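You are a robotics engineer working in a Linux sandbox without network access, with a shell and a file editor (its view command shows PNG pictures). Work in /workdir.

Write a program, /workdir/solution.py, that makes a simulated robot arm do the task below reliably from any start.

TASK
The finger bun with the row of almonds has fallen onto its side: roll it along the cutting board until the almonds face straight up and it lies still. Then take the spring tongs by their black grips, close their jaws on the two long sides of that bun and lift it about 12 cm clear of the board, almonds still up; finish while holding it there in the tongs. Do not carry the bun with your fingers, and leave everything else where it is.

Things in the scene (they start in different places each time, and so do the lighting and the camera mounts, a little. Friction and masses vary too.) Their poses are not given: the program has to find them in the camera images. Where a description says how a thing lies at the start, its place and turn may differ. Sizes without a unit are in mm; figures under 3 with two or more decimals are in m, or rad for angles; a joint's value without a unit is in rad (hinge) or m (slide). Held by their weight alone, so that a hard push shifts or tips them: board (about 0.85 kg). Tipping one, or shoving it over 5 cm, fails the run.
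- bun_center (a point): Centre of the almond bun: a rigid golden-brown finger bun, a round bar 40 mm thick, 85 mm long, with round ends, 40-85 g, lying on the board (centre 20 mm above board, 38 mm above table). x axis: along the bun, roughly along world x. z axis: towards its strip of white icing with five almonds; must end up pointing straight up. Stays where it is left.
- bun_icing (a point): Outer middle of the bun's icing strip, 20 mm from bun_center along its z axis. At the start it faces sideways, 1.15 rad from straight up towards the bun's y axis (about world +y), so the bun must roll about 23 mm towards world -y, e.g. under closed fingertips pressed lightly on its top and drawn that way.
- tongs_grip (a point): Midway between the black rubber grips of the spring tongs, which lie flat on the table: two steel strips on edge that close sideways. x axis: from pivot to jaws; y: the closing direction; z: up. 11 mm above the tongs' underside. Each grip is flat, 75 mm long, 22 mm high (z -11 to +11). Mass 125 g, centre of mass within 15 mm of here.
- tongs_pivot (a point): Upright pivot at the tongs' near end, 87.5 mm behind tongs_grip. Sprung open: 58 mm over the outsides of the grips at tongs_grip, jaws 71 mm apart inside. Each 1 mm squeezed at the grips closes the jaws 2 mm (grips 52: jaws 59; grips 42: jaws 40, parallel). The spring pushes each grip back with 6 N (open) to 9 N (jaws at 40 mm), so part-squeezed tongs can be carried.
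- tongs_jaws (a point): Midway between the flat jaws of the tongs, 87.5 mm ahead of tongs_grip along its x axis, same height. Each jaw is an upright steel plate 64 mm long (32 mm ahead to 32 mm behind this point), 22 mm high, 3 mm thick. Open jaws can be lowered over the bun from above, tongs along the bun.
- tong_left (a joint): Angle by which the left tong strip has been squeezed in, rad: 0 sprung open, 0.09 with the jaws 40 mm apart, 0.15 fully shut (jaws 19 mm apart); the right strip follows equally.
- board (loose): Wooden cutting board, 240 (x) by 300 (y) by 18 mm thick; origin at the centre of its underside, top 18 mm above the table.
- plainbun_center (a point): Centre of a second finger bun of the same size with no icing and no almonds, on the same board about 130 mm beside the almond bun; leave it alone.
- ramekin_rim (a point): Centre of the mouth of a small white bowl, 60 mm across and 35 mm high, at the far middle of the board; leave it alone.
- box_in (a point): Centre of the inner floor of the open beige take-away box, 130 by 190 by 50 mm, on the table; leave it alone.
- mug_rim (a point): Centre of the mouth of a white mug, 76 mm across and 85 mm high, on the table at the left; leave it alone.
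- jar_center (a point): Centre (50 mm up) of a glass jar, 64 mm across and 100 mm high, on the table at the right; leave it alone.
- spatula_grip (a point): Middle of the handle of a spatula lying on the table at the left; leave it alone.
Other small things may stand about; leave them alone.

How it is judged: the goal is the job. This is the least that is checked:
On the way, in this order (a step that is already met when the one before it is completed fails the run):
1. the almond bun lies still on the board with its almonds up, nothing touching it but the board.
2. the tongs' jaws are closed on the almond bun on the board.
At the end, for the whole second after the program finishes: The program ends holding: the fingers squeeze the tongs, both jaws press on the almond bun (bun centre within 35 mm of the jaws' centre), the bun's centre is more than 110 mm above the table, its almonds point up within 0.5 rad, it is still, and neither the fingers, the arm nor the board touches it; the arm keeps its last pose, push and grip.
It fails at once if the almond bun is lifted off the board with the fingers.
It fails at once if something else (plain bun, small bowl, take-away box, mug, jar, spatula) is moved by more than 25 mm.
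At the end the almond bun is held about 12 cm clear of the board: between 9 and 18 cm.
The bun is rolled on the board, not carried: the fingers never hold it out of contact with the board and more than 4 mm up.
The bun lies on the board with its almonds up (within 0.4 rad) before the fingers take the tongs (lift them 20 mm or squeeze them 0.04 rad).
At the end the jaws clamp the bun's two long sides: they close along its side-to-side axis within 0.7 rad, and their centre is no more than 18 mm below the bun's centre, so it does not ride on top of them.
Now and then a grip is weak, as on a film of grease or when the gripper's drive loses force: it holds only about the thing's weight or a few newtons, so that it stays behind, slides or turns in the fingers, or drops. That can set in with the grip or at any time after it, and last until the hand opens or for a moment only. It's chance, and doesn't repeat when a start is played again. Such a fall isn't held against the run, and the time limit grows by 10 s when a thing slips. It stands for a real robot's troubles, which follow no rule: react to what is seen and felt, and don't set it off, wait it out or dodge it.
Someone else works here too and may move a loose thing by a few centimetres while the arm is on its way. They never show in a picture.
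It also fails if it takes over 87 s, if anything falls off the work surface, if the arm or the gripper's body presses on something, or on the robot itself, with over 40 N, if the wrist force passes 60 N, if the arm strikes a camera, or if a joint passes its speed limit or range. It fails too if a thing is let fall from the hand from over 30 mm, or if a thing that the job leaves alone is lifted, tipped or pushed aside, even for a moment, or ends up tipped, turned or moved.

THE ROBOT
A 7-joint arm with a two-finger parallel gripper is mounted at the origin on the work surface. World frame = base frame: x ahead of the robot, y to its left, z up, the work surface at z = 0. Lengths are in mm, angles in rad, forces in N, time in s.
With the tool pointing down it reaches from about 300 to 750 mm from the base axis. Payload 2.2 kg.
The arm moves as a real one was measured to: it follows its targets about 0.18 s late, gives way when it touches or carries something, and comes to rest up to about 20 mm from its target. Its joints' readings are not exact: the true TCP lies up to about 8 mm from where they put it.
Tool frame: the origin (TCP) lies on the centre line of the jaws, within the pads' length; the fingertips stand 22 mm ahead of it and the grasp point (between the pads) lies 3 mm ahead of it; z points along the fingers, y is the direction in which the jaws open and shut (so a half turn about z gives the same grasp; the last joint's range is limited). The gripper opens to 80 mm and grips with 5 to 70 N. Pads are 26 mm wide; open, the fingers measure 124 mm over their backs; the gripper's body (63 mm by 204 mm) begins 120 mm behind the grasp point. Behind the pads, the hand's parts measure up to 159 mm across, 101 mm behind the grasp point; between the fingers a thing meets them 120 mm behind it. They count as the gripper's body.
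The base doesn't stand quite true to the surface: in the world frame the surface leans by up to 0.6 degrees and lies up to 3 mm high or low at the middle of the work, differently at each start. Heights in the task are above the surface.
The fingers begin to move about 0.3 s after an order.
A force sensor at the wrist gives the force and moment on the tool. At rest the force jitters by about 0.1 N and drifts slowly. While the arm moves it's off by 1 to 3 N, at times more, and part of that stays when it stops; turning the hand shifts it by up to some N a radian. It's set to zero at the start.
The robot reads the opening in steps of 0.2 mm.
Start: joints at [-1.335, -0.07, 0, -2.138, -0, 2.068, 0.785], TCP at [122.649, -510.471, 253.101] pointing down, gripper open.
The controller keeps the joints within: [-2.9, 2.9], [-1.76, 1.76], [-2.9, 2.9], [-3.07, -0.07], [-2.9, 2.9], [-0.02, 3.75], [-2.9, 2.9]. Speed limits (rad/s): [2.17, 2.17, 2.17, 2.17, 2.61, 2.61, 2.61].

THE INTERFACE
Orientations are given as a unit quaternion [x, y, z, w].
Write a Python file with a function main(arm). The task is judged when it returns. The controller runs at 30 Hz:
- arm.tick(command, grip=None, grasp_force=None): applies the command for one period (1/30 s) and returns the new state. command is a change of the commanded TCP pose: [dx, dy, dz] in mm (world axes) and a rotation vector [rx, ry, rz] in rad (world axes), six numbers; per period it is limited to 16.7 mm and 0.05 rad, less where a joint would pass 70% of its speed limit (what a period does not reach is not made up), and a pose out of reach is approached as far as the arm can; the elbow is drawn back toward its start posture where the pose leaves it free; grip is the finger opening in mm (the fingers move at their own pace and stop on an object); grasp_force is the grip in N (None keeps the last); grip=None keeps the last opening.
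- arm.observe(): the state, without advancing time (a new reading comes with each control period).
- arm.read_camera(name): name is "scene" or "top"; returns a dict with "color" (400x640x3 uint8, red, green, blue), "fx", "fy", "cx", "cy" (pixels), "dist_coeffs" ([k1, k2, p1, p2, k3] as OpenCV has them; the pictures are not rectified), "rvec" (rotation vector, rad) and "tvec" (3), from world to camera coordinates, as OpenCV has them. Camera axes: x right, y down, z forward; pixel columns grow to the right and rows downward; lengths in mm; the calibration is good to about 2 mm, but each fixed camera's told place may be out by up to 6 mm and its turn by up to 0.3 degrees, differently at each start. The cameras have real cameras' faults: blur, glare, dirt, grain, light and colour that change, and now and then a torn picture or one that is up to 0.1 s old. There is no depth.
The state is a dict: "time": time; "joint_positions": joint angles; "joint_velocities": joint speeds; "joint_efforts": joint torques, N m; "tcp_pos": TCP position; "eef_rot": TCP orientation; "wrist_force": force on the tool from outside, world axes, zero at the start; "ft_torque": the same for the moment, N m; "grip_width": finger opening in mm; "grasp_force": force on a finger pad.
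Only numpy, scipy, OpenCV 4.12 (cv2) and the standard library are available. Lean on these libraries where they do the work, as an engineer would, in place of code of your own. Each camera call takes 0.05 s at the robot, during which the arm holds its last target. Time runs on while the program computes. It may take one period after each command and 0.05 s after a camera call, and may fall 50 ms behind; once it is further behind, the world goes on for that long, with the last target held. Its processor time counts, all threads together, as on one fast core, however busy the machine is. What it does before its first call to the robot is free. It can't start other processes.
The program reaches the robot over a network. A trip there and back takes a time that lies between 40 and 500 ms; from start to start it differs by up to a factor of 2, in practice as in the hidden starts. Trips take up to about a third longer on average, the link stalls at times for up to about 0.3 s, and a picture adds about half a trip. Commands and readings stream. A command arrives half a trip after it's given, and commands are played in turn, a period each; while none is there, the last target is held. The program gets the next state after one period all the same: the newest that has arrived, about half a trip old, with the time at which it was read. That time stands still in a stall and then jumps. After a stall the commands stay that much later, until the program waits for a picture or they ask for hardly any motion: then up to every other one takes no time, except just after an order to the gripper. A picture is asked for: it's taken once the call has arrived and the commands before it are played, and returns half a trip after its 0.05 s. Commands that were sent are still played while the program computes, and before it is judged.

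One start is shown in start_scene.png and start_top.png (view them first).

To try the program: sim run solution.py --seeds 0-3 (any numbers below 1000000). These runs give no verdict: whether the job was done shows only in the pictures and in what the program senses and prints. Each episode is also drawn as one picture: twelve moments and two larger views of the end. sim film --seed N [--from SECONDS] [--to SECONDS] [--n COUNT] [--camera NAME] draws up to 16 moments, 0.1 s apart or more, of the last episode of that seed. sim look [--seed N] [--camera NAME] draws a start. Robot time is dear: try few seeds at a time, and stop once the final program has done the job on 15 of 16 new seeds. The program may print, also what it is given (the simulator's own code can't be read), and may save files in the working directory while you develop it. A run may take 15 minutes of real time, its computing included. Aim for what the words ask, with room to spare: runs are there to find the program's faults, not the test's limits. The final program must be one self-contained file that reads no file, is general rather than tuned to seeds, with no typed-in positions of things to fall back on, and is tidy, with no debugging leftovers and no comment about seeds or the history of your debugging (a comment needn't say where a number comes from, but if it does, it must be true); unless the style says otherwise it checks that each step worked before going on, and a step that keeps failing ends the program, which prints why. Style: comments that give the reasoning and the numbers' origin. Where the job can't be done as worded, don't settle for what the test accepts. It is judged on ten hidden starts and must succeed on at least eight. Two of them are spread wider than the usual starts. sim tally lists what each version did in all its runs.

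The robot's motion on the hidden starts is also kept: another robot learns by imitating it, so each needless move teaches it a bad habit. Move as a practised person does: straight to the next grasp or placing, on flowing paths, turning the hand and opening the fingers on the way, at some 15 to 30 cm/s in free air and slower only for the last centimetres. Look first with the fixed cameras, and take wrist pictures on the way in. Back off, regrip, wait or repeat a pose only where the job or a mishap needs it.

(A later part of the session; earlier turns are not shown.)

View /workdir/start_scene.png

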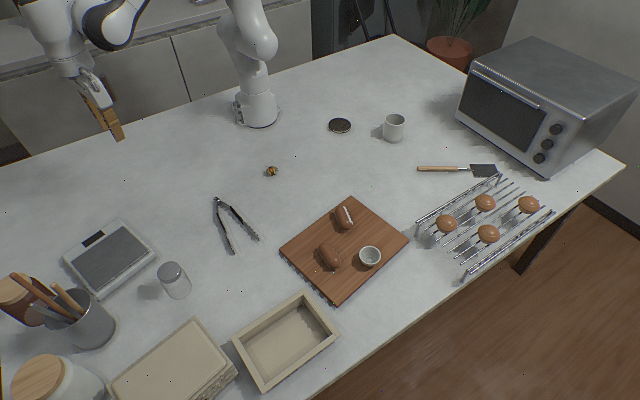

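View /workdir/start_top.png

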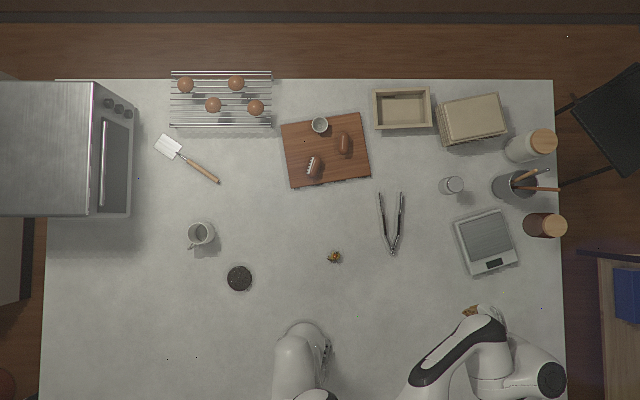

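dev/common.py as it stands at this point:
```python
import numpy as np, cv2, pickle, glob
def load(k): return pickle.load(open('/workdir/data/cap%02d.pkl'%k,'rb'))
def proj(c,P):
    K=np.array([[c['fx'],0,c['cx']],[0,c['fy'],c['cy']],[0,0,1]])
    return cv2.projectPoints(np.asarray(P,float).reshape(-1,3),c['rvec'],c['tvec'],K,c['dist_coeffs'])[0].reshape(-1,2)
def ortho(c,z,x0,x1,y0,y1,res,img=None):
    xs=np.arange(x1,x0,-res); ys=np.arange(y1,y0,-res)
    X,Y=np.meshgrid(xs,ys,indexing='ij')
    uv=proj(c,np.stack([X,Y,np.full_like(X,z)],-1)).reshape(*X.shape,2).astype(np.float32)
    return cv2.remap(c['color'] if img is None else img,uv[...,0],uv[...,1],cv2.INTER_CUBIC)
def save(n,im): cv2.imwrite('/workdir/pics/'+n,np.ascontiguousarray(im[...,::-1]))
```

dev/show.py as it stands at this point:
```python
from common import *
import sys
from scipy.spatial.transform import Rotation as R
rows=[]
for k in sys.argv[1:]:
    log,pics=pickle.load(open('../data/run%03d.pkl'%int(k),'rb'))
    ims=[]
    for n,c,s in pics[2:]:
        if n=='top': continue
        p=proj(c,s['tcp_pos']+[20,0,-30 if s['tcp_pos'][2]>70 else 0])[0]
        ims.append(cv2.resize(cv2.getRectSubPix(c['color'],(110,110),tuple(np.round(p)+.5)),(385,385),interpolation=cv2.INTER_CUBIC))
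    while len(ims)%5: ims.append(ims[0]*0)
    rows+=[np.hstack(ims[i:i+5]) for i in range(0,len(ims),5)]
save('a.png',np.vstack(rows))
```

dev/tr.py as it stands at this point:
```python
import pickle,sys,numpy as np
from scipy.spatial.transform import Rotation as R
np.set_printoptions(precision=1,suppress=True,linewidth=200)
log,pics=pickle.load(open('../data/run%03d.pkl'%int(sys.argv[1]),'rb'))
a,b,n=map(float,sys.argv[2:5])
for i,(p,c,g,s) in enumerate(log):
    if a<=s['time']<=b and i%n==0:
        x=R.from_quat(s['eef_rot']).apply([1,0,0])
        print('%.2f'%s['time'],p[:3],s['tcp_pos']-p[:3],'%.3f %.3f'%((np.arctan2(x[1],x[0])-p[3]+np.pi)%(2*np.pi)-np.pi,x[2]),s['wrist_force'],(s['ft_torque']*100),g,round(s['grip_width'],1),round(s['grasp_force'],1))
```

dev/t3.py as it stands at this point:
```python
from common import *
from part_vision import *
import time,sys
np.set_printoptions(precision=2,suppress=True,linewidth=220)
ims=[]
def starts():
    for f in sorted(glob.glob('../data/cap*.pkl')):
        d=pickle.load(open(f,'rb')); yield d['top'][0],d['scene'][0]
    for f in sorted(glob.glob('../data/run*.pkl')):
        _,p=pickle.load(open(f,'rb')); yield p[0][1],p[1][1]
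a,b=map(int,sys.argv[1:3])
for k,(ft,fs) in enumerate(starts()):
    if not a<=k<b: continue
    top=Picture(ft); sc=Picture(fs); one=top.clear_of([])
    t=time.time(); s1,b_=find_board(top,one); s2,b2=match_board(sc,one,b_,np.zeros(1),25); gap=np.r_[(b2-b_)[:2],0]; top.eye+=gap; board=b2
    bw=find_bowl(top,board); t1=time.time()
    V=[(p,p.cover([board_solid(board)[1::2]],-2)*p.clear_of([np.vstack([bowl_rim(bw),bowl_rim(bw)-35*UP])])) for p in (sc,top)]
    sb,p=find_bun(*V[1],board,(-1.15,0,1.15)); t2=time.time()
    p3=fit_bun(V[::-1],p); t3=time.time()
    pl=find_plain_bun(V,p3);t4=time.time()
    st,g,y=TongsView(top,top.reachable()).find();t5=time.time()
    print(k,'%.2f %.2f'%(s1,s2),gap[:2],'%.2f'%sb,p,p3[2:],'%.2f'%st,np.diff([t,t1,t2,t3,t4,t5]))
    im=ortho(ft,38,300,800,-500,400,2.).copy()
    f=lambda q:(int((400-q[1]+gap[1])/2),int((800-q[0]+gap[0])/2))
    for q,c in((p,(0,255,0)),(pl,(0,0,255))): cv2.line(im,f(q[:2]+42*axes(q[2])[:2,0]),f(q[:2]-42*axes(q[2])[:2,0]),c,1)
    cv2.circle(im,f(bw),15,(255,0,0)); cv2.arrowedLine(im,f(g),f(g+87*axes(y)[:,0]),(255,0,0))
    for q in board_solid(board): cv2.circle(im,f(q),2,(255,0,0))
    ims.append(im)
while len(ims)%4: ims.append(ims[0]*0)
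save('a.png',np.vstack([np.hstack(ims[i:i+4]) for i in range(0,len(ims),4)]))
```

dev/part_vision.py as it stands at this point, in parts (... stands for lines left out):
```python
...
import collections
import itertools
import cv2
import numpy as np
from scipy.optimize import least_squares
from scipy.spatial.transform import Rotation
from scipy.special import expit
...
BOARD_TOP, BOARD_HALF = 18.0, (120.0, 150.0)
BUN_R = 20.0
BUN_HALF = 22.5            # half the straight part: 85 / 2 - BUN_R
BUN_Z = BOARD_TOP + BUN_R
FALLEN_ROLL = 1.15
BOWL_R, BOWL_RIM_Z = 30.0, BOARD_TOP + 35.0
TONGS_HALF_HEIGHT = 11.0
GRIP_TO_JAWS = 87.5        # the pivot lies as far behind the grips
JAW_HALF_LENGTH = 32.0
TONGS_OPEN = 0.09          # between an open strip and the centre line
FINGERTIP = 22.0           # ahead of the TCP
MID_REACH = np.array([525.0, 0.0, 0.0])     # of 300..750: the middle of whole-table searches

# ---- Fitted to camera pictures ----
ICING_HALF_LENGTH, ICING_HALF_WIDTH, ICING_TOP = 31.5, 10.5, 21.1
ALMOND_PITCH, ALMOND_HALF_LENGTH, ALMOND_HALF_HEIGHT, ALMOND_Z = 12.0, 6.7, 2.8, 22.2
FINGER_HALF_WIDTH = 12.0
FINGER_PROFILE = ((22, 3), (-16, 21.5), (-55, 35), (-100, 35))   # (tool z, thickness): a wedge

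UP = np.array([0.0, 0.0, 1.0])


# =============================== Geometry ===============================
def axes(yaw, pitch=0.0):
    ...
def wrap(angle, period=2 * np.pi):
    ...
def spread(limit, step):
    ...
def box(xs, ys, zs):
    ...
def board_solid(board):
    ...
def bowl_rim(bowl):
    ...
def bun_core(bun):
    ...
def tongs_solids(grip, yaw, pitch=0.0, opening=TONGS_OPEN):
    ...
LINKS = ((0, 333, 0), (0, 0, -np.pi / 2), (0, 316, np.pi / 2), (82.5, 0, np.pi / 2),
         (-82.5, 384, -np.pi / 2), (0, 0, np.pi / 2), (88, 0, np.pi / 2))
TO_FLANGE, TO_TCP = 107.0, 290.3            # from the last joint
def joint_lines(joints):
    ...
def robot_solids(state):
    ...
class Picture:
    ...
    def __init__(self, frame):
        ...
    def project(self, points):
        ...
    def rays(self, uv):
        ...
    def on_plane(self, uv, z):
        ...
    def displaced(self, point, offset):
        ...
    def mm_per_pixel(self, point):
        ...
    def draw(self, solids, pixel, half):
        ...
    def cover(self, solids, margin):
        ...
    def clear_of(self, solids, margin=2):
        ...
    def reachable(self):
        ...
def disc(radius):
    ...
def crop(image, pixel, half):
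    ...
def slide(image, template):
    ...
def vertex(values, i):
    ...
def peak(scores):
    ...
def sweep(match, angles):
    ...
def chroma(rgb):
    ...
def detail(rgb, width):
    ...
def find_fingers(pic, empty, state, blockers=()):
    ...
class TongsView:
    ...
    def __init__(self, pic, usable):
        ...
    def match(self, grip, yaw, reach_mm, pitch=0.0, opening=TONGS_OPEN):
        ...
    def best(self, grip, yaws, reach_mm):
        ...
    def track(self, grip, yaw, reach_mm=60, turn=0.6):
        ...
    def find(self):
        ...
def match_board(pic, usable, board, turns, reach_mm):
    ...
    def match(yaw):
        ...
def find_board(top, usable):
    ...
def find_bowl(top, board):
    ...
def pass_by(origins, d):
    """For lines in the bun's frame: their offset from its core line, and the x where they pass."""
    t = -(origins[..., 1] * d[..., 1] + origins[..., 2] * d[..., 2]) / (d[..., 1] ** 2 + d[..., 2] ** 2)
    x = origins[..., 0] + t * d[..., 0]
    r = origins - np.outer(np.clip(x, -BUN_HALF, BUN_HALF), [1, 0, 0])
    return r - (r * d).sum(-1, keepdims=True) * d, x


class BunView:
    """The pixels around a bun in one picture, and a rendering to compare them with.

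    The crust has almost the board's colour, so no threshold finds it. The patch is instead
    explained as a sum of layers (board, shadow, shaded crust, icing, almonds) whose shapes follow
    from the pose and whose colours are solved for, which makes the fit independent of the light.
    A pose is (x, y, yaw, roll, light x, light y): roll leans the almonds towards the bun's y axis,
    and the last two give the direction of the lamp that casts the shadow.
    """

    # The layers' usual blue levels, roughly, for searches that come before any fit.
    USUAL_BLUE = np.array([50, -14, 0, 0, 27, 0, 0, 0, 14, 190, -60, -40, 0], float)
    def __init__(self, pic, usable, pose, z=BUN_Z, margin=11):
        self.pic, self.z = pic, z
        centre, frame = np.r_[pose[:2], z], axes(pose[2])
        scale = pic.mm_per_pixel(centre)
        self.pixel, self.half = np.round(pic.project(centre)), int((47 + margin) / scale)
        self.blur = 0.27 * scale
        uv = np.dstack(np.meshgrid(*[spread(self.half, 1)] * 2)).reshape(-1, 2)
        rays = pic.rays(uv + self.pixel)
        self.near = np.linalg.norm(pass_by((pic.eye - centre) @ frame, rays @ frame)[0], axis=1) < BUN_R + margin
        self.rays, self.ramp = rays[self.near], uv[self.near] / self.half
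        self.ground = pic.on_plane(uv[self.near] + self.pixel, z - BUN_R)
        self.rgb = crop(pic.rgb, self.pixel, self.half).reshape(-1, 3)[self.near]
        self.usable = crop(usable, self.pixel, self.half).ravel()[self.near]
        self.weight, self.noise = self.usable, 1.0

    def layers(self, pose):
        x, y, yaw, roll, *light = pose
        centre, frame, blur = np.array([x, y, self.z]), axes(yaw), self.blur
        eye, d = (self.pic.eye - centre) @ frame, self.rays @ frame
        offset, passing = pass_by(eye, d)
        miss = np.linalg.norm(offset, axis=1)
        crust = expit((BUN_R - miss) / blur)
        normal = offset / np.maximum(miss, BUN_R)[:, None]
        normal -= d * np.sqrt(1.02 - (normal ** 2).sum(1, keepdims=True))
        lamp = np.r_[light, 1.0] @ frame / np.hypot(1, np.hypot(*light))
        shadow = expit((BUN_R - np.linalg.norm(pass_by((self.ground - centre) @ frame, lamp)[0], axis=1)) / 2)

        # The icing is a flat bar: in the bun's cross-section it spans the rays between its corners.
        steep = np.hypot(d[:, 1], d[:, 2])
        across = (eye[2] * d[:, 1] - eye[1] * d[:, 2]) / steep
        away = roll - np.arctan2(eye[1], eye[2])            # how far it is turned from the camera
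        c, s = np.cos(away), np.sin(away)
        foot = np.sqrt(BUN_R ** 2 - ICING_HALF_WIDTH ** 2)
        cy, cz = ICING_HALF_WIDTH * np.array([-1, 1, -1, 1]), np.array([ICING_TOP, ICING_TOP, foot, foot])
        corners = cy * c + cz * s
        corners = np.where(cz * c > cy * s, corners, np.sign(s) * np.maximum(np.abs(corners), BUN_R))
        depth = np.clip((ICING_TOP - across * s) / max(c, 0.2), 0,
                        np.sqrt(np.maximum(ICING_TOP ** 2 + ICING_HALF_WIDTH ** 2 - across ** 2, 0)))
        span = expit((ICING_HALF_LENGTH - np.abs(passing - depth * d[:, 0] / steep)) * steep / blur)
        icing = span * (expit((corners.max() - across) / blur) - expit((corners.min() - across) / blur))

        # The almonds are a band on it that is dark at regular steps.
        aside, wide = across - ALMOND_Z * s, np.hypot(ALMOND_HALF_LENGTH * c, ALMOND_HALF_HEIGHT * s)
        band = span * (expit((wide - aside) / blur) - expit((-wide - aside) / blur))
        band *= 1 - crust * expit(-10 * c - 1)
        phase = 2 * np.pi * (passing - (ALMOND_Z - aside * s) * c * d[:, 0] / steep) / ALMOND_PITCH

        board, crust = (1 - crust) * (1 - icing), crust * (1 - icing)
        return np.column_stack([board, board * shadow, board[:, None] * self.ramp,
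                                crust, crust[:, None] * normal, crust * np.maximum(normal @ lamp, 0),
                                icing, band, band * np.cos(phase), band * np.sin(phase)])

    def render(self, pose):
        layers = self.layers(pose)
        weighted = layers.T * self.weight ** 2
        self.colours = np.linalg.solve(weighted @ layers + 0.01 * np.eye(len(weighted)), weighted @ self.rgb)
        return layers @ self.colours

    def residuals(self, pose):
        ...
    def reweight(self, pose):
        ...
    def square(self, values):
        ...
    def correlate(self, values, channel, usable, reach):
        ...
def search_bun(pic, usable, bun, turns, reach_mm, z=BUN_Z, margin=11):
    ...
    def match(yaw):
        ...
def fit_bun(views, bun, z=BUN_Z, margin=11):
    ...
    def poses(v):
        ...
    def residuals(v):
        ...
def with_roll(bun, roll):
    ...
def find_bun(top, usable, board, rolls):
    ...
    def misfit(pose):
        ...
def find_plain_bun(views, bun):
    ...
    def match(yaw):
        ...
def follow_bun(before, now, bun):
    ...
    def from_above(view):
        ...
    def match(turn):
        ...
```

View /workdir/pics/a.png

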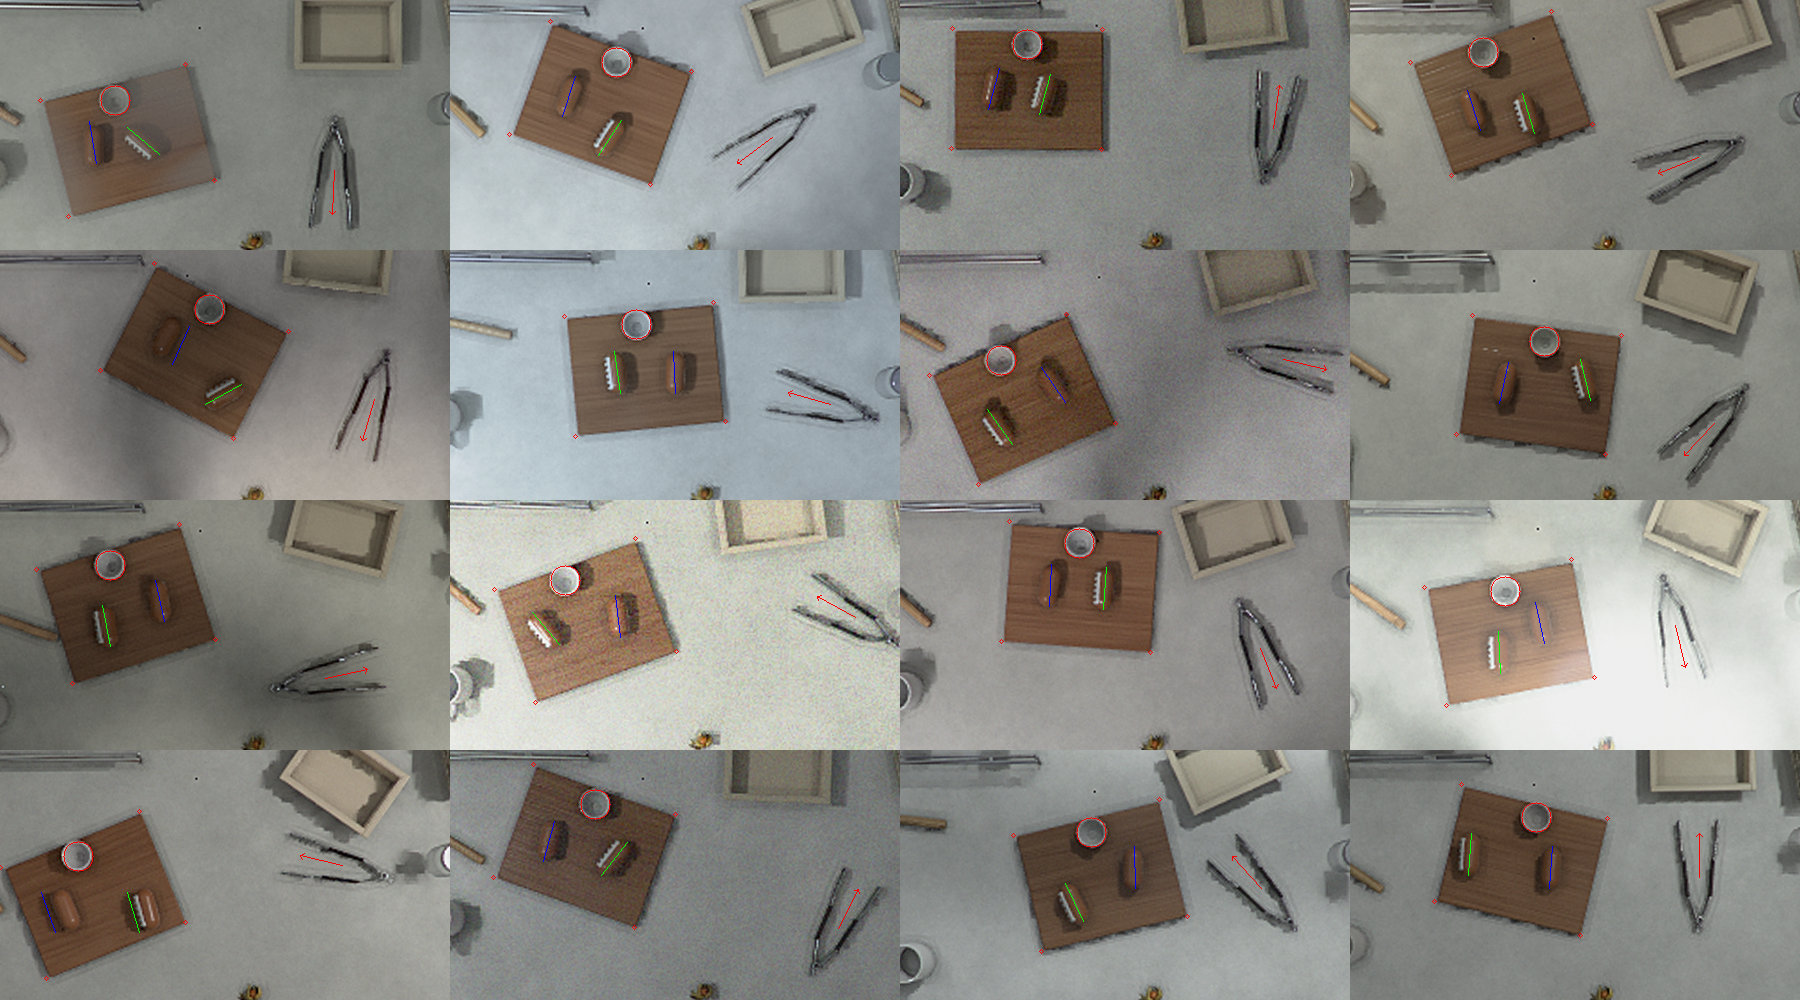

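```bash
cd /workdir/dev; cat > show.py <<'E'
from common import *
import sys
rows=[]
for a in sys.argv[1:]:
    k,idx=a.split(':')
    log,pics=pickle.load(open('../data/run%03d.pkl'%int(k),'rb'))
    ims=[]; sc=[p for p in pics[2:] if p[0]=='scene']
    for i in idx.split(','):
        n,c,s=sc[int(i)]
        p=proj(c,s['tcp_pos']+[20,0,-30 if s['tcp_pos'][2]>70 else 0])[0]
        ims.append(cv2.resize(cv2.getRectSubPix(c['color'],(110,110),tuple(np.round(p)+.5)),(440,440),interpolation=cv2.INTER_CUBIC))
        cv2.putText(ims[-1],'%s %.1f'%(k,s['time']),(5,20),0,.7,(255,255,0),2)
    rows+=ims
while len(rows)%4: rows.append(rows[0]*0)
save('a.png',np.vstack([np.hstack(rows[i:i+4]) for i in range(0,len(rows),4)]))
E
python3 show.py 3:0,2,-2,-1 4:0,1,2,3 5:2,3 2:-2,-1; python3 tr.py 3 15.3 18 2; cd ..; sim film --seed 0 --from 15.5 --to 18 --n 8
```

View /workdir/pics/a.png

```text
15.33 [613.2 182.3 140.2] [-0.9 -4.7 -4.1] -0.010 0.000 [-4.1 -5.2 -1.7] [-33.4  21.    6.4] 55.0 55.1 5.7
15.69 [613.2 182.3 140.2] [-0.2 -0.6 -2.7] -0.002 -0.002 [-3.5 -4.6 -1.6] [-19.8  19.3   6.7] 55.0 55.1 5.7
15.77 [613.  182.2 140. ] [ 0.  -0.5 -2.4] -0.002 -0.002 [-3.4 -4.7 -1.3] [-20.7  21.2   4.9] 55.0 55.1 5.7
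15.83 [612.1 181.3 138.9] [ 1.   0.1 -1.3] -0.004 -0.002 [-3.6 -4.4 -1.4] [-23.2  23.2   5.3] 55.0 55.1 5.7
15.90 [609.8 178.8 135.9] [3.5 2.  1.7] -0.008 -0.002 [-3.8 -4.4 -1.6] [-23.7  21.1   6.1] 55.0 55.1 5.7
15.97 [605.7 174.8 130.8] [7.6 5.6 6.7] -0.014 -0.001 [-3.8 -4.1 -1.6] [-21.7  21.5   4. ] 55.0 55.1 5.7
16.03 [600.8 169.7 124.4] [12.6 10.  12.9] -0.019 -0.000 [-3.4 -4.4 -1. ] [-20.4  15.5   7.2] 55.0 55.1 5.7
16.10 [596.4 165.2 118. ] [16.4 13.2 18.3] -0.022 -0.001 [-3.2 -4.2 -0.5] [-17.6  15.5   4.9] 55.0 55.1 5.7
16.17 [593.5 162.3 112.4] [17.7 13.8 20.9] -0.021 -0.002 [-3.5 -4.5 -0.6] [-15.4  15.1   3.7] 55.0 55.1 5.7
16.23 [592.1 160.9 107.7] [16.7 11.3 20.4] -0.016 -0.002 [-3.6 -4.6 -1.1] [-17.9  16.5   6.6] 55.0 55.1 5.7
16.30 [591.8 160.6 103.5] [13.9  6.9 18. ] -0.011 -0.003 [-3.6 -5.7 -1.5] [-24.9  17.4   5.6] 55.0 55.1 5.7
16.37 [591.8 160.6  99.5] [10.3  2.3 15. ] -0.006 -0.004 [-4.2 -6.3 -1.6] [-28.9  21.    6.5] 55.0 55.1 5.7
16.40 [591.8 160.6  95.5] [ 8.5  0.3 15.7] -0.004 -0.005 [-5.1 -6.1 -1.4] [-32.4  21.3   5.7] 55.0 55.1 5.7
16.50 [591.8 160.6  91.5] [ 3.9 -3.2 11.2] -0.004 -0.005 [-3.9 -5.1 -1.8] [-30.3  23.    4.9] 55.0 55.1 5.7
16.57 [591.8 160.6  87.5] [ 1.7 -3.8 11.3] -0.006 -0.004 [-4.2 -5.  -1.7] [-30.2  21.5   6.1] 55.0 55.1 5.7
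16.63 [591.8 160.6  83.5] [ 0.1 -3.5 12.8] -0.006 -0.004 [-4.3 -4.8 -1.9] [-26.6  24.7   6.8] 55.0 55.1 5.7
16.69 [591.8 160.6  79.5] [-0.7 -2.7 15.3] -0.005 -0.004 [-4.9 -4.5 -1.4] [-25.4  23.7   6.5] 55.0 55.1 5.7
16.77 [591.8 160.6  75.5] [-0.8 -1.6 17.4] -0.003 -0.003 [-4.3 -4.7 -1. ] [-22.8  18.8   5.9] 55.0 55.1 5.7
16.83 [591.8 160.6  71.5] [-0.3 -0.8 18.7] -0.001 -0.003 [-3.8 -4.5 -0.8] [-22.7  20.5   6.2] 55.0 55.1 5.7
16.90 [591.8 160.6  67.5] [ 0.1 -0.6 19.1] -0.001 -0.003 [-5.3 -5.9  7.1] [-62.8  94.3   7. ] 55.0 55.1 5.7
16.97 [591.8 160.6  87.7] [ 0.2 -1.  -2.3] -0.001 -0.004 [-7.9 -5.1  9.1] [-11.6 146.2   5.1] 55.0 55.1 6.0
17.03 [591.8 160.6  87.8] [ 0.4 -0.7 -2.4] -0.001 -0.003 [-7.4 -5.1  9.8] [-24.3 138.3   6. ] 55.0 55.1 5.9
17.09 [591.8 160.6  88.8] [ 0.4 -0.7 -3.5] -0.001 -0.003 [-7.4 -5.1 10.6] [-27.  138.6   5.9] 55.0 55.1 5.9
17.17 [591.8 160.6  91.6] [ 0.4 -0.7 -6.4] -0.002 -0.002 [-7.1 -5.4  9.9] [-39.  125.6   6.8] 55.0 55.1 5.8
17.23 [591.8 160.6  97. ] [  0.8  -0.6 -10.5] -0.002 0.001 [-3.9 -5.1 -0.4] [-20.3  20.2   6.7] 55.0 55.1 5.7
17.30 [591.8 160.6 104.8] [  1.   -0.9 -18.2] -0.002 0.002 [-4.6 -5.1 -1.7] [-25.4  27.6   6.8] 55.0 55.1 5.7
17.37 [591.8 160.5 114.5] [  1.1  -1.6 -27.9] -0.002 0.003 [-3.9 -5.3 -1.6] [-27.1  21.4   6.3] 55.0 55.1 5.7
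17.43 [591.6 159.9 124.6] [  1.3  -1.7 -37.5] -0.001 0.002 [-4.1 -5.6 -2.4] [-28.8  23.    5.3] 55.0 55.1 5.8
17.50 [590.8 157.3 133.7] [  2.    0.2 -44.5] 0.004 -0.000 [-4.2 -5.4 -2.6] [-33.2  21.3   5.3] 55.0 55.1 5.7
17.57 [589.  151.3 140.6] [  3.9   6.3 -46. ] 0.017 -0.003 [-4.4 -4.4 -3.5] [-27.4  23.4   5.1] 55.0 55.1 5.8
17.63 [585.8 141.1 145. ] [  7.3  17.  -43.7] 0.038 -0.005 [-3.8 -3.8 -3.1] [-26.   21.9   6.3] 55.0 55.1 5.7
17.70 [581.6 127.2 147. ] [ 11.8  31.6 -36.1] 0.065 -0.005 [-4.9 -4.1 -1.7] [-17.5  19.4   6.5] 55.0 55.1 5.8
17.77 [576.6 110.9 147.6] [ 16.6  46.9 -26.1] 0.095 -0.003 [-4.1 -3.7 -1.8] [-8.  12.   6.4] 55.0 55.1 5.7
17.82 [571.4  93.8 147.6] [ 21.4  61.1 -17.3] 0.124 -0.003 [-3.4 -3.6 -0.6] [-5.  21.4  8.2] 55.0 55.1 5.8
17.90 [566.1  76.5 147.6] [25.9 70.5 -7.7] 0.144 -0.002 [-3.3 -2.3 -0.7] [-2.9 15.1  6.5] 55.0 55.1 5.8
17.97 [560.9  59.3 147.6] [29.7 76.6 -2.2] 0.160 -0.000 [-3.5 -1.9  0.8] [-2.8 11.5  8.1] 55.0 55.1 5.8
picture: /workdir/pics/part_0_0.png
```

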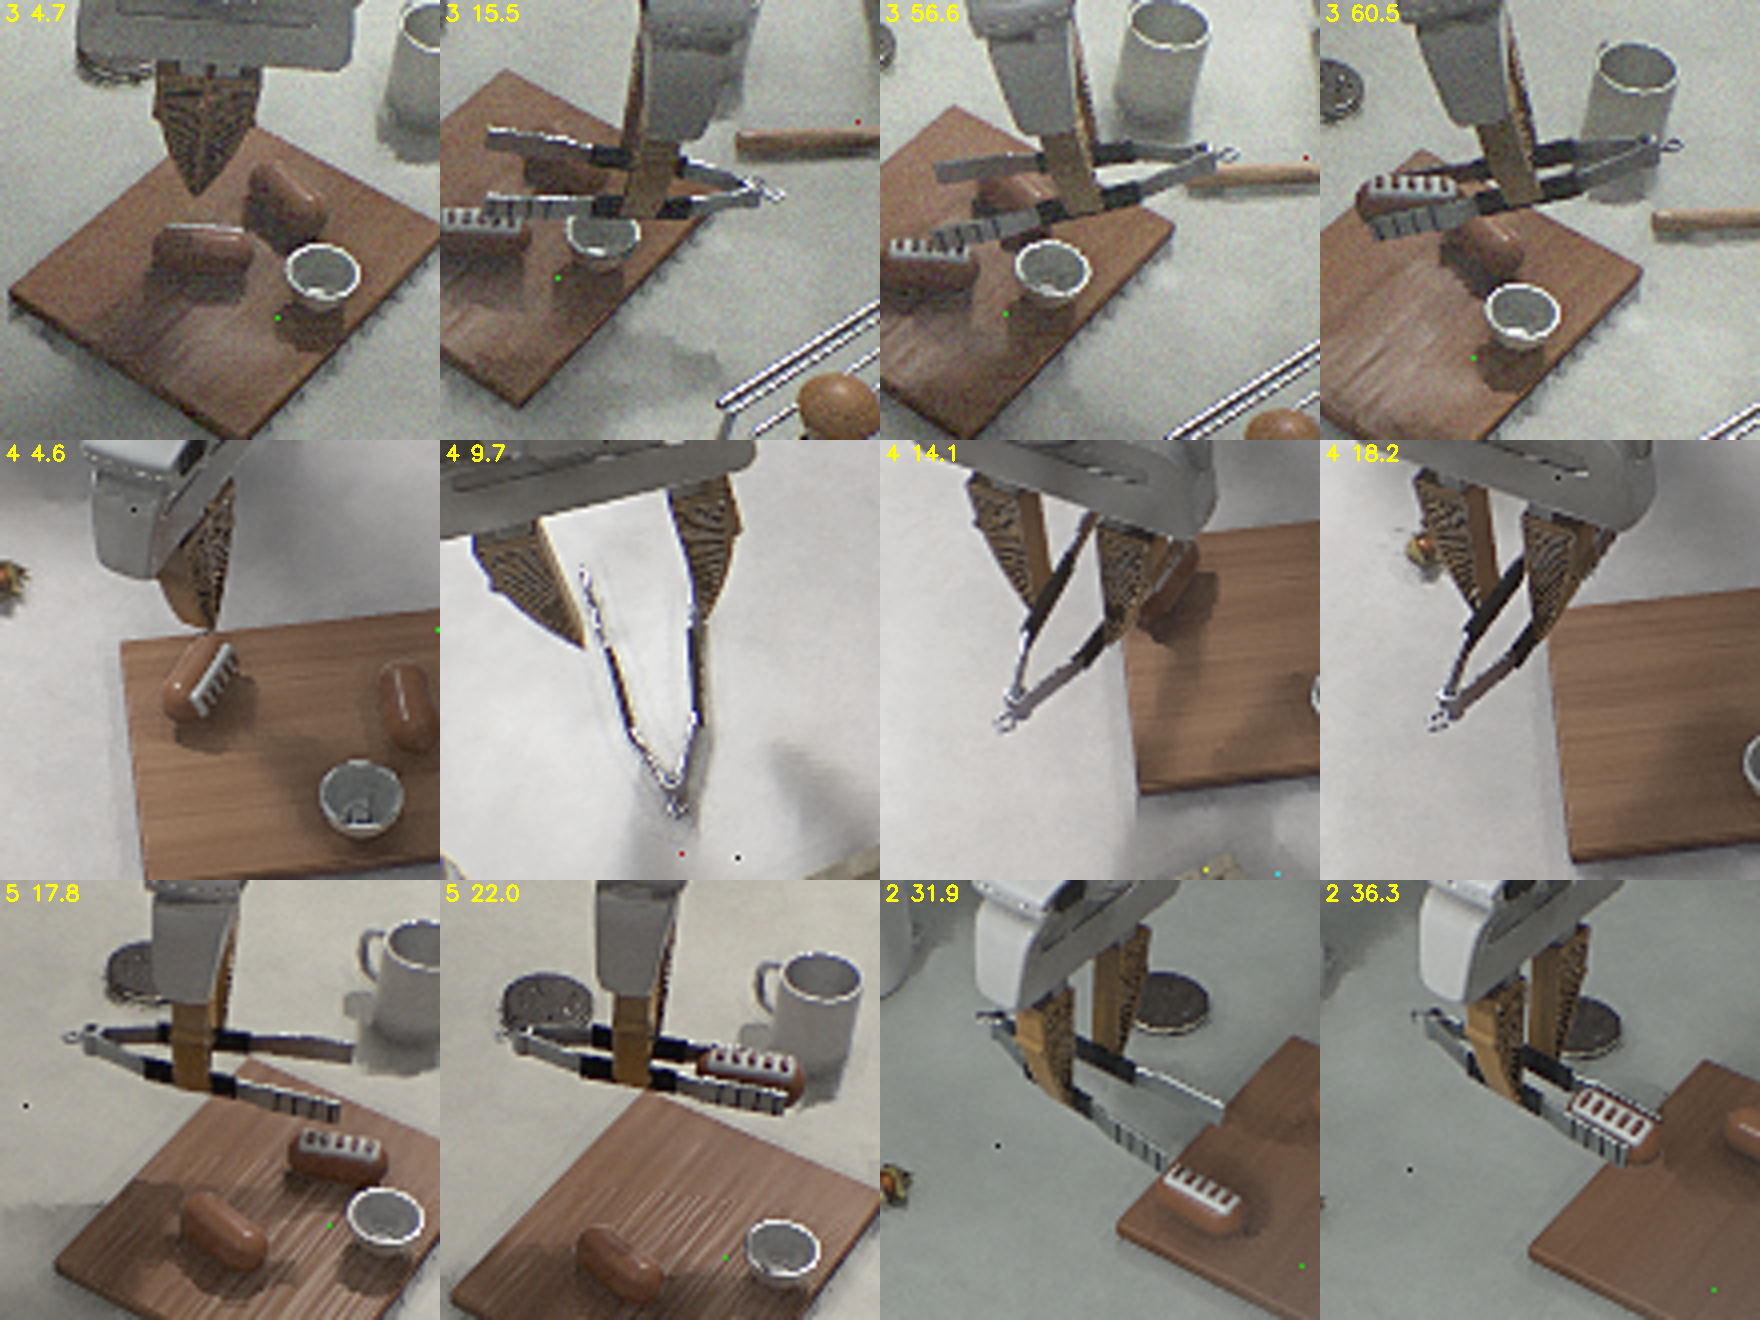

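```bash
cd /workdir/dev; cat > mk.py <<'E'
# builds a set of bun views (fallen and upright) with masks for offline tuning
from common import *
exec(open('part_vision.py').read()+open('part_arm.py').read()+open('part_job.py').read())
def note(*a): pass
class Fake:
    def __init__(s,st): s.st=st
    def observe(s): return s.st
out=[]
def begin(ft,fs,st):
    j=Job(Fake(st)); top,sc=Picture(ft),Picture(fs); j.empty=sc; j.survey_board(top,sc,[1.15]); return j,top,sc
for k in range(16):
    d=load(k); j,top,sc=begin(d['top'][0],d['scene'][0],d['s'])
    if k==12: j.bun=np.r_[488.4,96.1,.27,1.15,.4,-1.]
    out.append(('f',k,[j.board_view(top),j.board_view(sc)],j.bun))
for k,f in enumerate(sorted(glob.glob('../data/run*.pkl'))):
    log,p=pickle.load(open(f,'rb')); j,top,sc=begin(p[0][1],p[1][1],p[0][2])
    if k>5: out.append(('f',100+k,[j.board_view(top),j.board_view(sc)],j.bun))
    if k==2: j.bun=np.r_[488.4,96.1,.27,1.15,.4,-1.]
    j.bun=with_roll(j.bun,1.15); pred=j.rolled_bun()
    idx=[i for i in range(2,len(p)-1) if p[i][0]=='top' and p[i][2]['tcp_pos'][1]<-200 and p[i][2]['tcp_pos'][2]<130]
    i=idx[1] if k==2 else idx[0]
    j.hand.state=p[i+1][2]; top=Picture(p[i][1]); top.eye+=j.gap
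    out.append(('u',100+k,[j.board_view(top),j.board_view(Picture(p[i+1][1]))],pred))
pickle.dump([(a,b,[(vars(p),u.astype(np.uint8)) for p,u in V],x) for a,b,V,x in out],open('../data/views.pkl','wb'))
E
python3 mk.py; cat > t5.py <<'E'
from common import *
from part_vision import *
import sys
np.set_printoptions(precision=2,suppress=True,linewidth=220)
def views():
    for a,b,V,x in pickle.load(open('../data/views.pkl','rb')):
        W=[]
        for d,u in V:
            p=Picture.__new__(Picture); vars(p).update(d); W.append((p,np.float32(u)))
        yield a,b,W,x
if __name__=='__main__':
  ims=[]
  for a,b,V,x in views():
    if a=='f' and b not in(12,14): continue
    for v in V:
        s,p=search_bun(*v,x,spread(.2,.1),15) if a=='u' else (0,x)
        p=fit_bun([v],fit_bun([v],p)); q=BunView(*v,p); q.reweight(p); m=q.render(p); g=200/np.percentile(q.rgb,98)
        print(a,b,'%.2f'%s,(p-x)[:2]@axes(x[2])[:2,:2],p[3:],q.colours[:,2].round())
        for im in (q.rgb*g,m*g,128+2*g*(q.rgb-m)): ims.append(cv2.resize(np.uint8(np.clip(q.square(im*q.usable[:,None]),0,255)),(240,240),interpolation=cv2.INTER_NEAREST))
  save('a.png',np.vstack([np.hstack(ims[i:i+6]) for i in range(0,48,6)]))
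E
python3 t5.py
```

View /workdir/pics/a.png

```text
f 12 0.00 [0.1  0.23] [ 1.11  0.43 -1.69] [  51.  -30.   -6.    2.    8.   -5.   33.    4.   79.  180. -114.  -24.  -11.]
f 12 0.00 [0.26 0.42] [ 1.26  0.18 -1.11] [  62.   -9.    3.    3.   46.   12.   33.  -23.   64.  321. -146.    0.   -6.]
f 14 0.00 [ 0.01 -0.01] [ 1.14  1.71 -1.03] [  49.  -17.    2.    5.   10.  -25.   20.   19.   52.  170. -101.  -25.    2.]
f 14 0.00 [0.56 0.25] [ 1.11  1.71 -1.52] [ 41.   0.   1.  -6.  22. -31.  87. -21. 111. 191. -65.  -2.   4.]
u 100 0.83 [1.51 7.16] [-0.36 -0.21  0.51] [  72.  -36.   -5.    0.   72.   -8.   40.   38.  -65.  250. -130.  -91.  -32.]
u 100 0.75 [3.84 0.26] [-0.05 -0.36  0.93] [ 76. -51.   9.  17.  61.   7.  40.   5.   6. 129. -25. -46.  36.]
u 101 0.87 [-0.14  4.48] [-0.2   0.86  1.18] [  51.  -20.   -4.    0.   42.   19.   18.   13.  -26.  194. -102.  -70.   28.]
u 101 0.89 [ 1.74 -0.65] [0.02 1.19 1.4 ] [ 59. -21.   5.  -4.  59.  -1.  31.   7.  11. 161. -43. -19.  66.]
u 102 0.81 [3.33 2.79] [-0.36  0.11 -0.61] [ 35. -14. -15.   6.  51.  -7. -26.   9. -44. 146. -86. -48.  -4.]
u 102 0.74 [6.65 2.61] [-0.35 -1.07 -1.22] [ 49.   5.   7.  -1.  54.   5.   2.  -9.   5. 124. -49. -24.  26.]
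u 103 0.78 [-1.2   7.28] [-0.49 -0.27  0.36] [ 77.  -2.   2. -11.  72.   0. -17. -38.  45. 150. -57. -32.  -2.]
u 103 0.80 [-1.2  -0.39] [-0.12 -0.89  0.99] [ 96. -32.   9. -11.  48.  -0. -10.  11.  58. 164. -23. -68.  12.]
u 104 0.85 [ 4.17 -2.87] [ 0.28 -0.52 -0.11] [  54.  -29.    5.    2.   43.  -22.  -67.  114. -127.  193. -108.  -74.  -18.]
u 104 0.81 [8.32 1.46] [ 0.06 -1.81 -0.51] [ 73. -26.  -8.  -3.  75. -19. -35.  -8.   5. 169. -63. -40.  57.]
u 105 0.86 [0.55 5.19] [-0.33 -0.34  0.53] [  95.  -35.   -9.    8.   64.   -8.   14.   13.    3.  277. -126. -104.  -23.]
u 105 0.82 [ 1.36 -1.89] [-0.05 -0.42  0.67] [ 94. -53.   8.   4.  52.   6.  26.   7.   1. 146. -15. -59.  13.]
```

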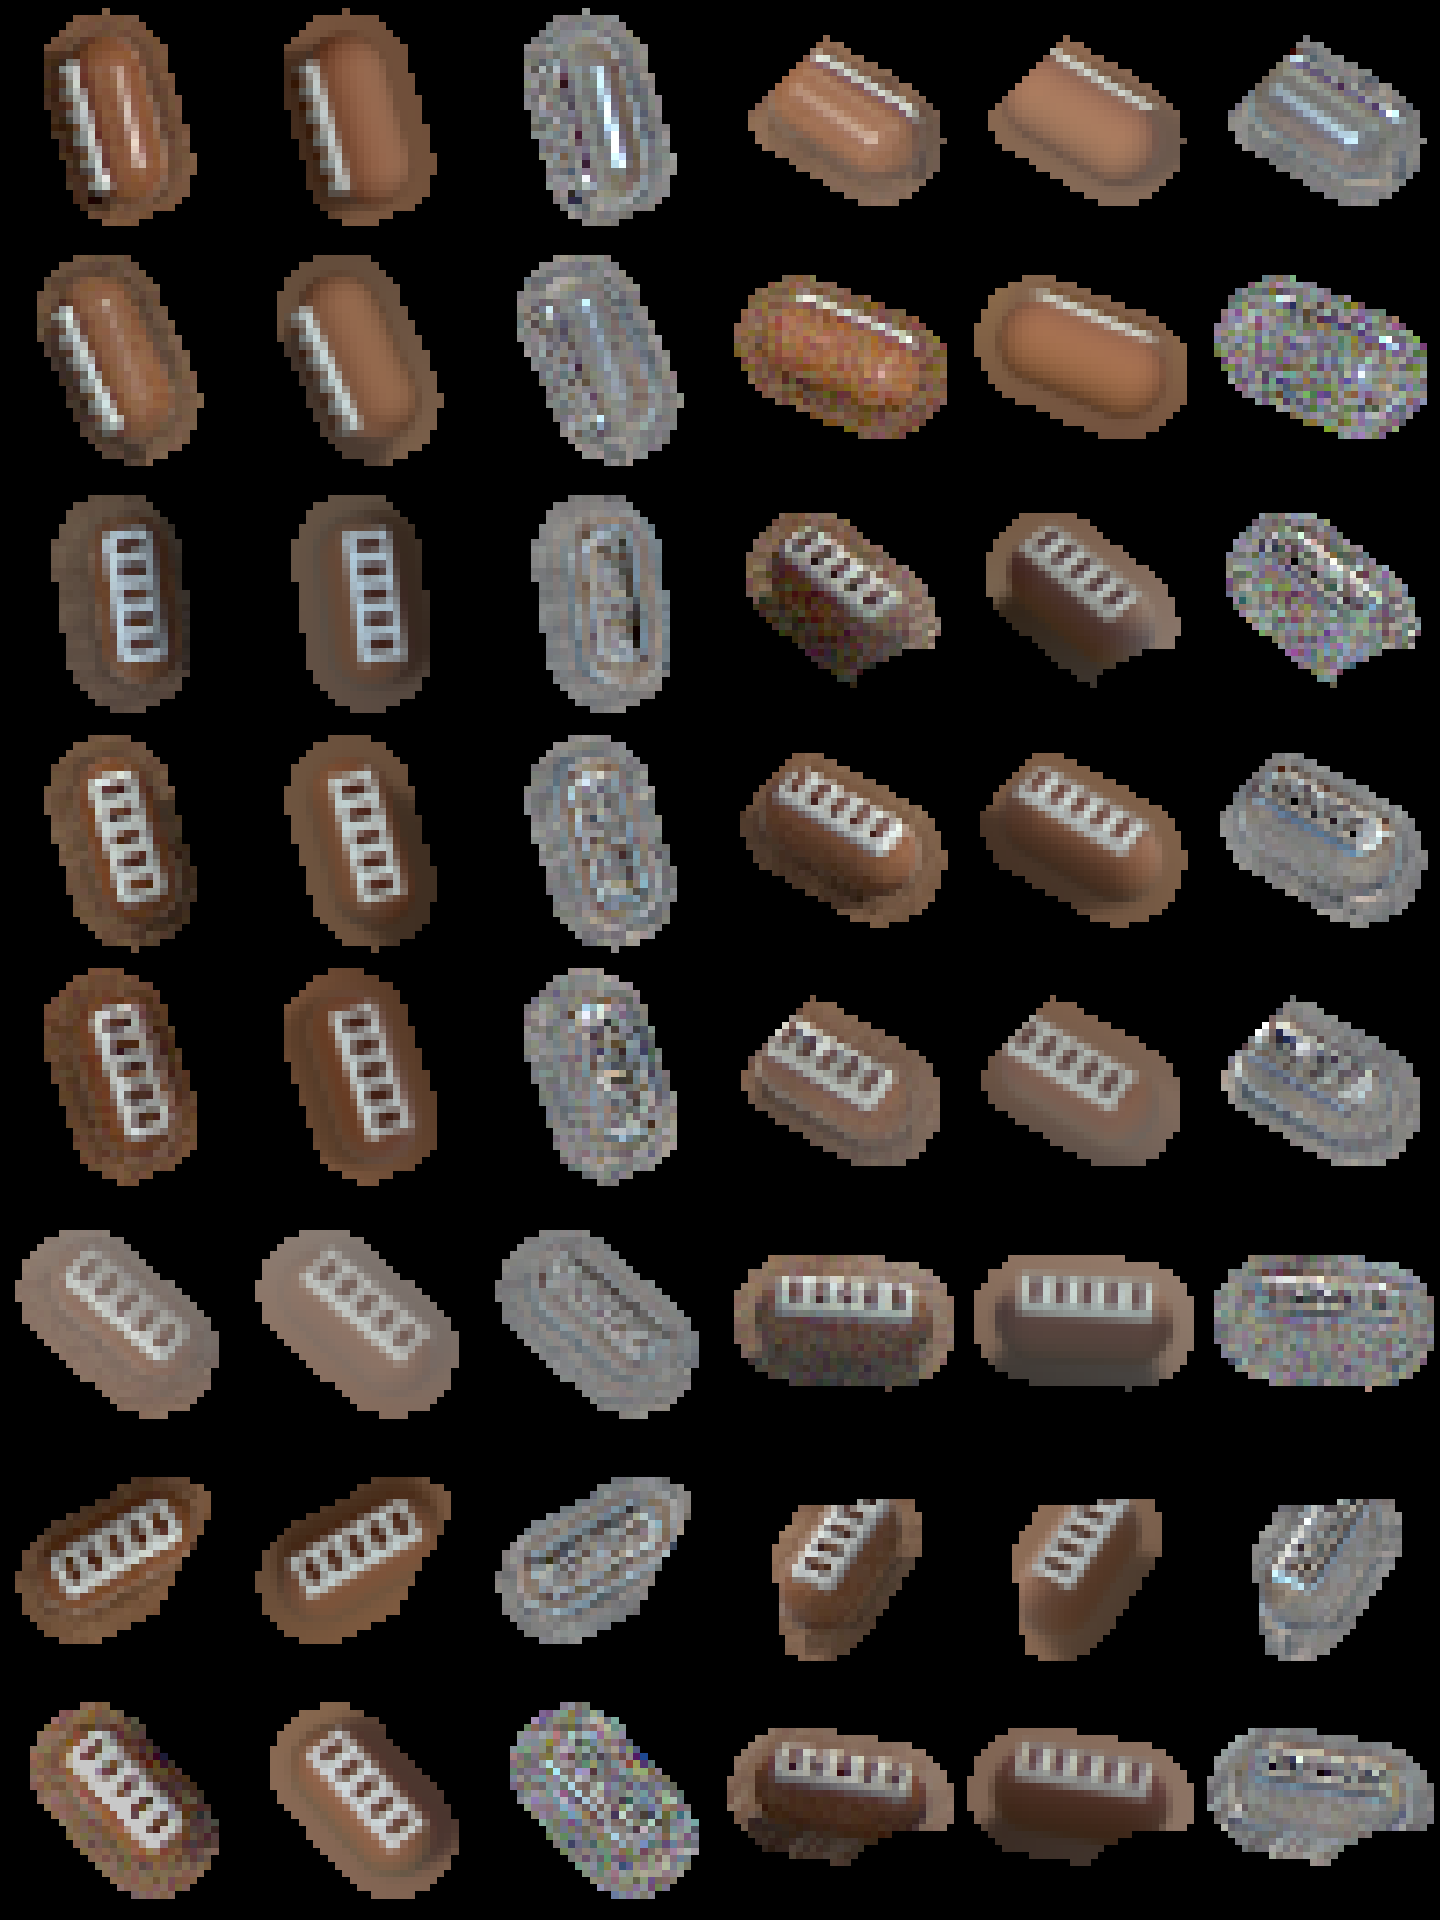

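```bash
cd /workdir/dev; python3 - <<'E'
s=open('part_vision.py').read()
a=s.index('        # The icing is a flat bar'); b=s.index('    def render(self, pose):')
s=s[:a]+'''        # Icing and almonds are laid out by where each ray passes the bun: across it and along it.
        steep = np.hypot(d[:, 1], d[:, 2])
        across, slant = (eye[2] * d[:, 1] - eye[1] * d[:, 2]) / steep, d[:, 0] / steep
        away = roll - np.arctan2(eye[1], eye[2])            # how far they are turned from the camera
        c, s = np.cos(away), np.sin(away)

        def between(value, low, high, soft=blur):
            return expit((high - value) / soft) - expit((low - value) / soft)

        # The icing is a flat bar sunk into the crust. Its sides get other light than its top.
        length, width, top, foot = ICING
        cy, cz = width * np.array([-1, 1, -1, 1]), np.array([top, top, foot, foot])
        corners = cy * c + cz * s
        corners = np.where(cz * c > cy * s, corners, np.sign(s) * np.maximum(np.abs(corners), BUN_R))
        depth = np.clip((top - across * s) / max(c, 0.2), 0, np.sqrt(np.maximum(top ** 2 + width ** 2 - across ** 2, 0)))
        along, end_face = passing - depth * slant, (top - foot) * max(c, 0) * -slant
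        face = between(across, corners[0], max(corners[:2])) * between(along, -length, length, blur / steep)
        icing = between(across, corners.min(), corners.max()) * between(
            along, -length + np.minimum(end_face, 0), length + np.maximum(end_face, 0), blur / steep)

        # Five flat ellipsoids lie across it.
        ax, ay, az = ALMOND
        aside, wide = across - ALMOND_Z * s, np.hypot(ay * c, az * s)
        along = passing - (ALMOND_Z * c - aside * s * c * (ay ** 2 - az ** 2) / wide ** 2) * slant
        thick = np.hypot(ax, slant * ay * az / wide)
        almonds = between(aside, -wide, wide) * (1 - crust * expit(-10 * c - 1)) * between(
            along[:, None] - spread(2, 1) * ALMOND_PITCH, -thick[:, None], thick[:, None], (blur / steep)[:, None]).sum(1)

        board, crust = (1 - crust) * (1 - icing), crust * (1 - icing)
        return np.column_stack([board, board * shadow, board[:, None] * self.ramp,
                                crust, crust[:, None] * normal, crust * np.maximum(normal @ lamp, 0),
                                face, icing - face, almonds])

'''+s[b:]
s=s.replace('''ICING_HALF_LENGTH, ICING_HALF_WIDTH, ICING_TOP = 31.5, 10.5, 21.1
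ALMOND_PITCH, ALMOND_HALF_LENGTH, ALMOND_HALF_HEIGHT, ALMOND_Z = 12.0, 6.7, 2.8, 22.2
''','''ICING = (31.5, 11.0, 21.0, 17.0)            # half length, half width, z of its top and of its foot
ALMOND, ALMOND_Z, ALMOND_PITCH = (3.0, 7.0, 2.5), 22.0, 12.0      # half sizes x, y, z; height; spacing
BLUR=.3
''').replace("self.blur = 0.27 * scale","self.scale = scale").replace("axes(yaw), self.blur","axes(yaw), self.scale*BLUR").replace("14, 190, -60, -40, 0]","14, 180, 140, -140]")
open('part_vision.py','w').write(s)
E
cat > t6.py <<'E'
from t5 import *
import part_vision as pv
pre=float(sys.argv[1])
D=list(views())
for a,b,V,x in D:
    if pre:
        for p,u in V: p.rgb=cv2.GaussianBlur(p.rgb,(0,0),pre)
g=np.array([31.5,11,21,17,3,7,2.5,22,12,.3+pre*.2])
def setg(g): pv.ICING=g[:4]; pv.ALMOND=g[4:7]; pv.ALMOND_Z,pv.ALMOND_PITCH,pv.BLUR=g[7:]
setg(g)
S=[]
for a,b,V,x in D:
    if b==102: continue
    for v in V:
        p=search_bun(*v,x,spread(.1,.1),10)[1] if a=='u' else x.copy()
        p[3]=1.15 if a=='f' else -.04
        S.append([v,p,a])
for it in range(3):
    # joint step in geometry with the poses eliminated
    H=np.zeros((10,10));gr=np.zeros(10);cost=0
    for e in S:
        v,p,a=e; q=BunView(*v,p); q.reweight(p)
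        free=[0,1,2,4,5]
        p[free]=least_squares(lambda w:np.r_[q.residuals(np.insert(w,3,p[3])).ravel(),w[3:]],p[free],x_scale=[1,1,.03,.1,.1],max_nfev=6).x
        q.reweight(p); r=q.residuals(p).ravel(); J=[];wt=1 if a=='f' else 2
        for i in range(10): setg(g+1e-3*np.eye(10)[i]); J.append((q.residuals(p).ravel()-r)/1e-3)
        setg(g); J=np.array(J).T; P=np.array([(q.residuals(p+1e-4*np.eye(6)[i]).ravel()-r)/1e-4 for i in range(3)]).T
        J-=P@np.linalg.lstsq(P,J,rcond=None)[0]; H+=wt*J.T@J; gr+=wt*J.T@r; cost+=np.log(q.noise)
    g=g-np.linalg.solve(H+5*np.eye(10),gr); setg(g); print(g,cost)
for kind in 'fu':
  E=[]
  for a,b,V,x in D:
    if a!=kind: continue
    x0=search_bun(*V[0],x,spread(.2,.1),15)[1] if a=='u' else x
    r=[fit_bun(W,fit_bun(W,x0)) for W in (V[:1],V[1:],V[::-1])]; E.append([p[3] for p in r])
    if a=='u':
        q=BunView(*V[1],r[2]);q.render(r[2]); print(b,np.array(E[-1]),'noslip %.2f'%((x0-x)[:2]@axes(x[2])[:2,1]/41),(r[2]-x)[:2]@axes(x[2])[:2,:2],q.colours[:,2].round())
  print(kind,np.mean(E,0),np.std(E,0))
E
export OMP_NUM_THREADS=1; for p in 0 0.5 0.8; do python3 t6.py $p > o$p.txt & done; wait; cat o0.txt o0.5.txt o0.8.txt
```

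```text
[31.41 10.92 20.43 16.94  2.94  6.9   2.24 21.85 11.97  0.27] 109.2996554454933
[31.42 10.95 20.05 16.85  2.9   6.84  2.01 21.75 11.96  0.25] 107.72836096567768
[31.43 10.98 19.77 16.74  2.89  6.81  1.83 21.62 11.95  0.24] 107.19880396374975
f [1.18 1.2  1.18] [0.03 0.19 0.04]
100 [-0.4  -0.06 -0.16] noslip -0.00 [2.29 2.29] [  77.  -54.    9.   21.   50.   20.   30.    8.   -1.  150.   63. -105.]
101 [-0.02 -0.01 -0.02] noslip 0.01 [-0.81  0.09] [  60.  -22.    6.   -5.   36.  -15.    4.   -4.   58.  173.  123. -128.]
102 [-0.01 -0.28 -0.34] noslip -0.10 [4.6  2.76] [ 50.  -3.   9.   1.  58.   2.  -7.   4. -22. 116. 146. -76.]
103 [-0.05 -0.06 -0.15] noslip -0.05 [-1.36  0.01] [  96.  -31.   10.  -11.   46.    0.  -12.   12.   53.  191.   84. -118.]
104 [0.2  0.07 0.09] noslip 0.05 [5.98 0.63] [  73.  -28.   -8.   -2.   78.  -23.  -37.   -3.   -5.  179.  124. -145.]
105 [-0.34 -0.04 -0.07] noslip -0.02 [ 1.12 -1.26] [  95.  -53.    7.    4.   53.    6.   28.    9.   -3.  172.   99. -105.]
u [-0.1  -0.07 -0.11] [0.21 0.11 0.13]
[31.34 10.8  20.4  16.96  3.07  6.98  2.25 21.72 11.96  0.37] 98.36486169159488
[31.3  10.79 19.92 16.89  3.05  6.95  2.1  21.52 11.94  0.36] 96.96740723198755
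[31.32 10.82 19.55 16.82  3.    6.91  1.97 21.36 11.93  0.34] 96.46241552579365
f [1.17 1.16 1.17] [0.03 0.17 0.04]
100 [ 0.01 -0.08 -0.22] noslip 0.01 [2.06 3.47] [ 78. -54.   9.  20.  43.  25.  24.   9.  10. 150.  37. -97.]
101 [-0.   -0.03 -0.02] noslip 0.02 [-0.92  0.13] [  60.  -22.    6.   -6.   31.  -14.   -2.    4.   62.  175.  120. -124.]
102 [ 0.04 -0.25 -0.39] noslip -0.10 [4.22 4.21] [ 49.   5.   7.  -1.  55.   0.  -4.  -3.  -8. 115. 176. -72.]
103 [ 0.03 -0.12 -0.28] noslip -0.04 [-1.29  2.89] [  98.  -32.   10.   -9.   38.    0.  -21.   13.   52.  191.    1. -110.]
104 [0.33 0.05 0.19] noslip 0.05 [ 5.43 -1.61] [  76.  -29.  -10.    0.   66.   -8.  -33.    6.   -4.  179.  149. -134.]
105 [-0.36 -0.1  -0.15] noslip -0.02 [1.13 0.5 ] [ 95. -53.   7.   2.  48.   6.  23.  16.   4. 171.  60. -97.]
u [ 0.01 -0.09 -0.15] [0.2  0.09 0.19]
[31.36 10.68 20.38 16.87  3.37  7.18  2.54 21.56 11.93  0.51] 84.79604263012911
[31.21 10.44 20.01 16.68  3.65  7.29  2.72 21.13 11.91  0.53] 83.30939234598567
[31.09 10.27 19.79 16.43  3.86  7.4   2.87 20.76 11.9   0.54] 82.82198953982089
f [1.15 1.23 1.15] [0.09 0.19 0.11]
100 [ 0.12 -0.1   0.05] noslip 0.02 [ 2.75 -1.91] [  76.  -49.    9.   15.   67.   -4.   44.    3.    3.  176.   64. -107.]
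101 [ 0.06 -0.    0.04] noslip 0.02 [-1.01 -1.13] [  61.  -21.    6.   -6.   34.  -16.    3.    7.   59.  210.  115. -145.]
102 [ 0.07 -0.28  0.  ] noslip -0.09 [ 4.73 -4.95] [ 54.  -6.  10.  -6.  67. -11.  13.  11.  -4. 138. 104. -92.]
103 [ 0.1  -0.2   0.09] noslip -0.02 [-1.35 -5.9 ] [  90.   -1.   14.  -44.   83.  -13.   29.    8.  -28.  234.   93. -144.]
104 [0.43 0.   0.36] noslip 0.04 [ 4.31 -4.87] [  78.  -31.  -13.   -1.   54.    8.  -24.    5.   12.  213.  162. -147.]
105 [ 0.06 -0.15 -0.23] noslip -0.02 [1.23 1.18] [  95.  -53.    7.    2.   44.    6.   20.   19.   15.  192.    5. -100.]
u [ 0.14 -0.12  0.05] [0.13 0.1  0.17]
```

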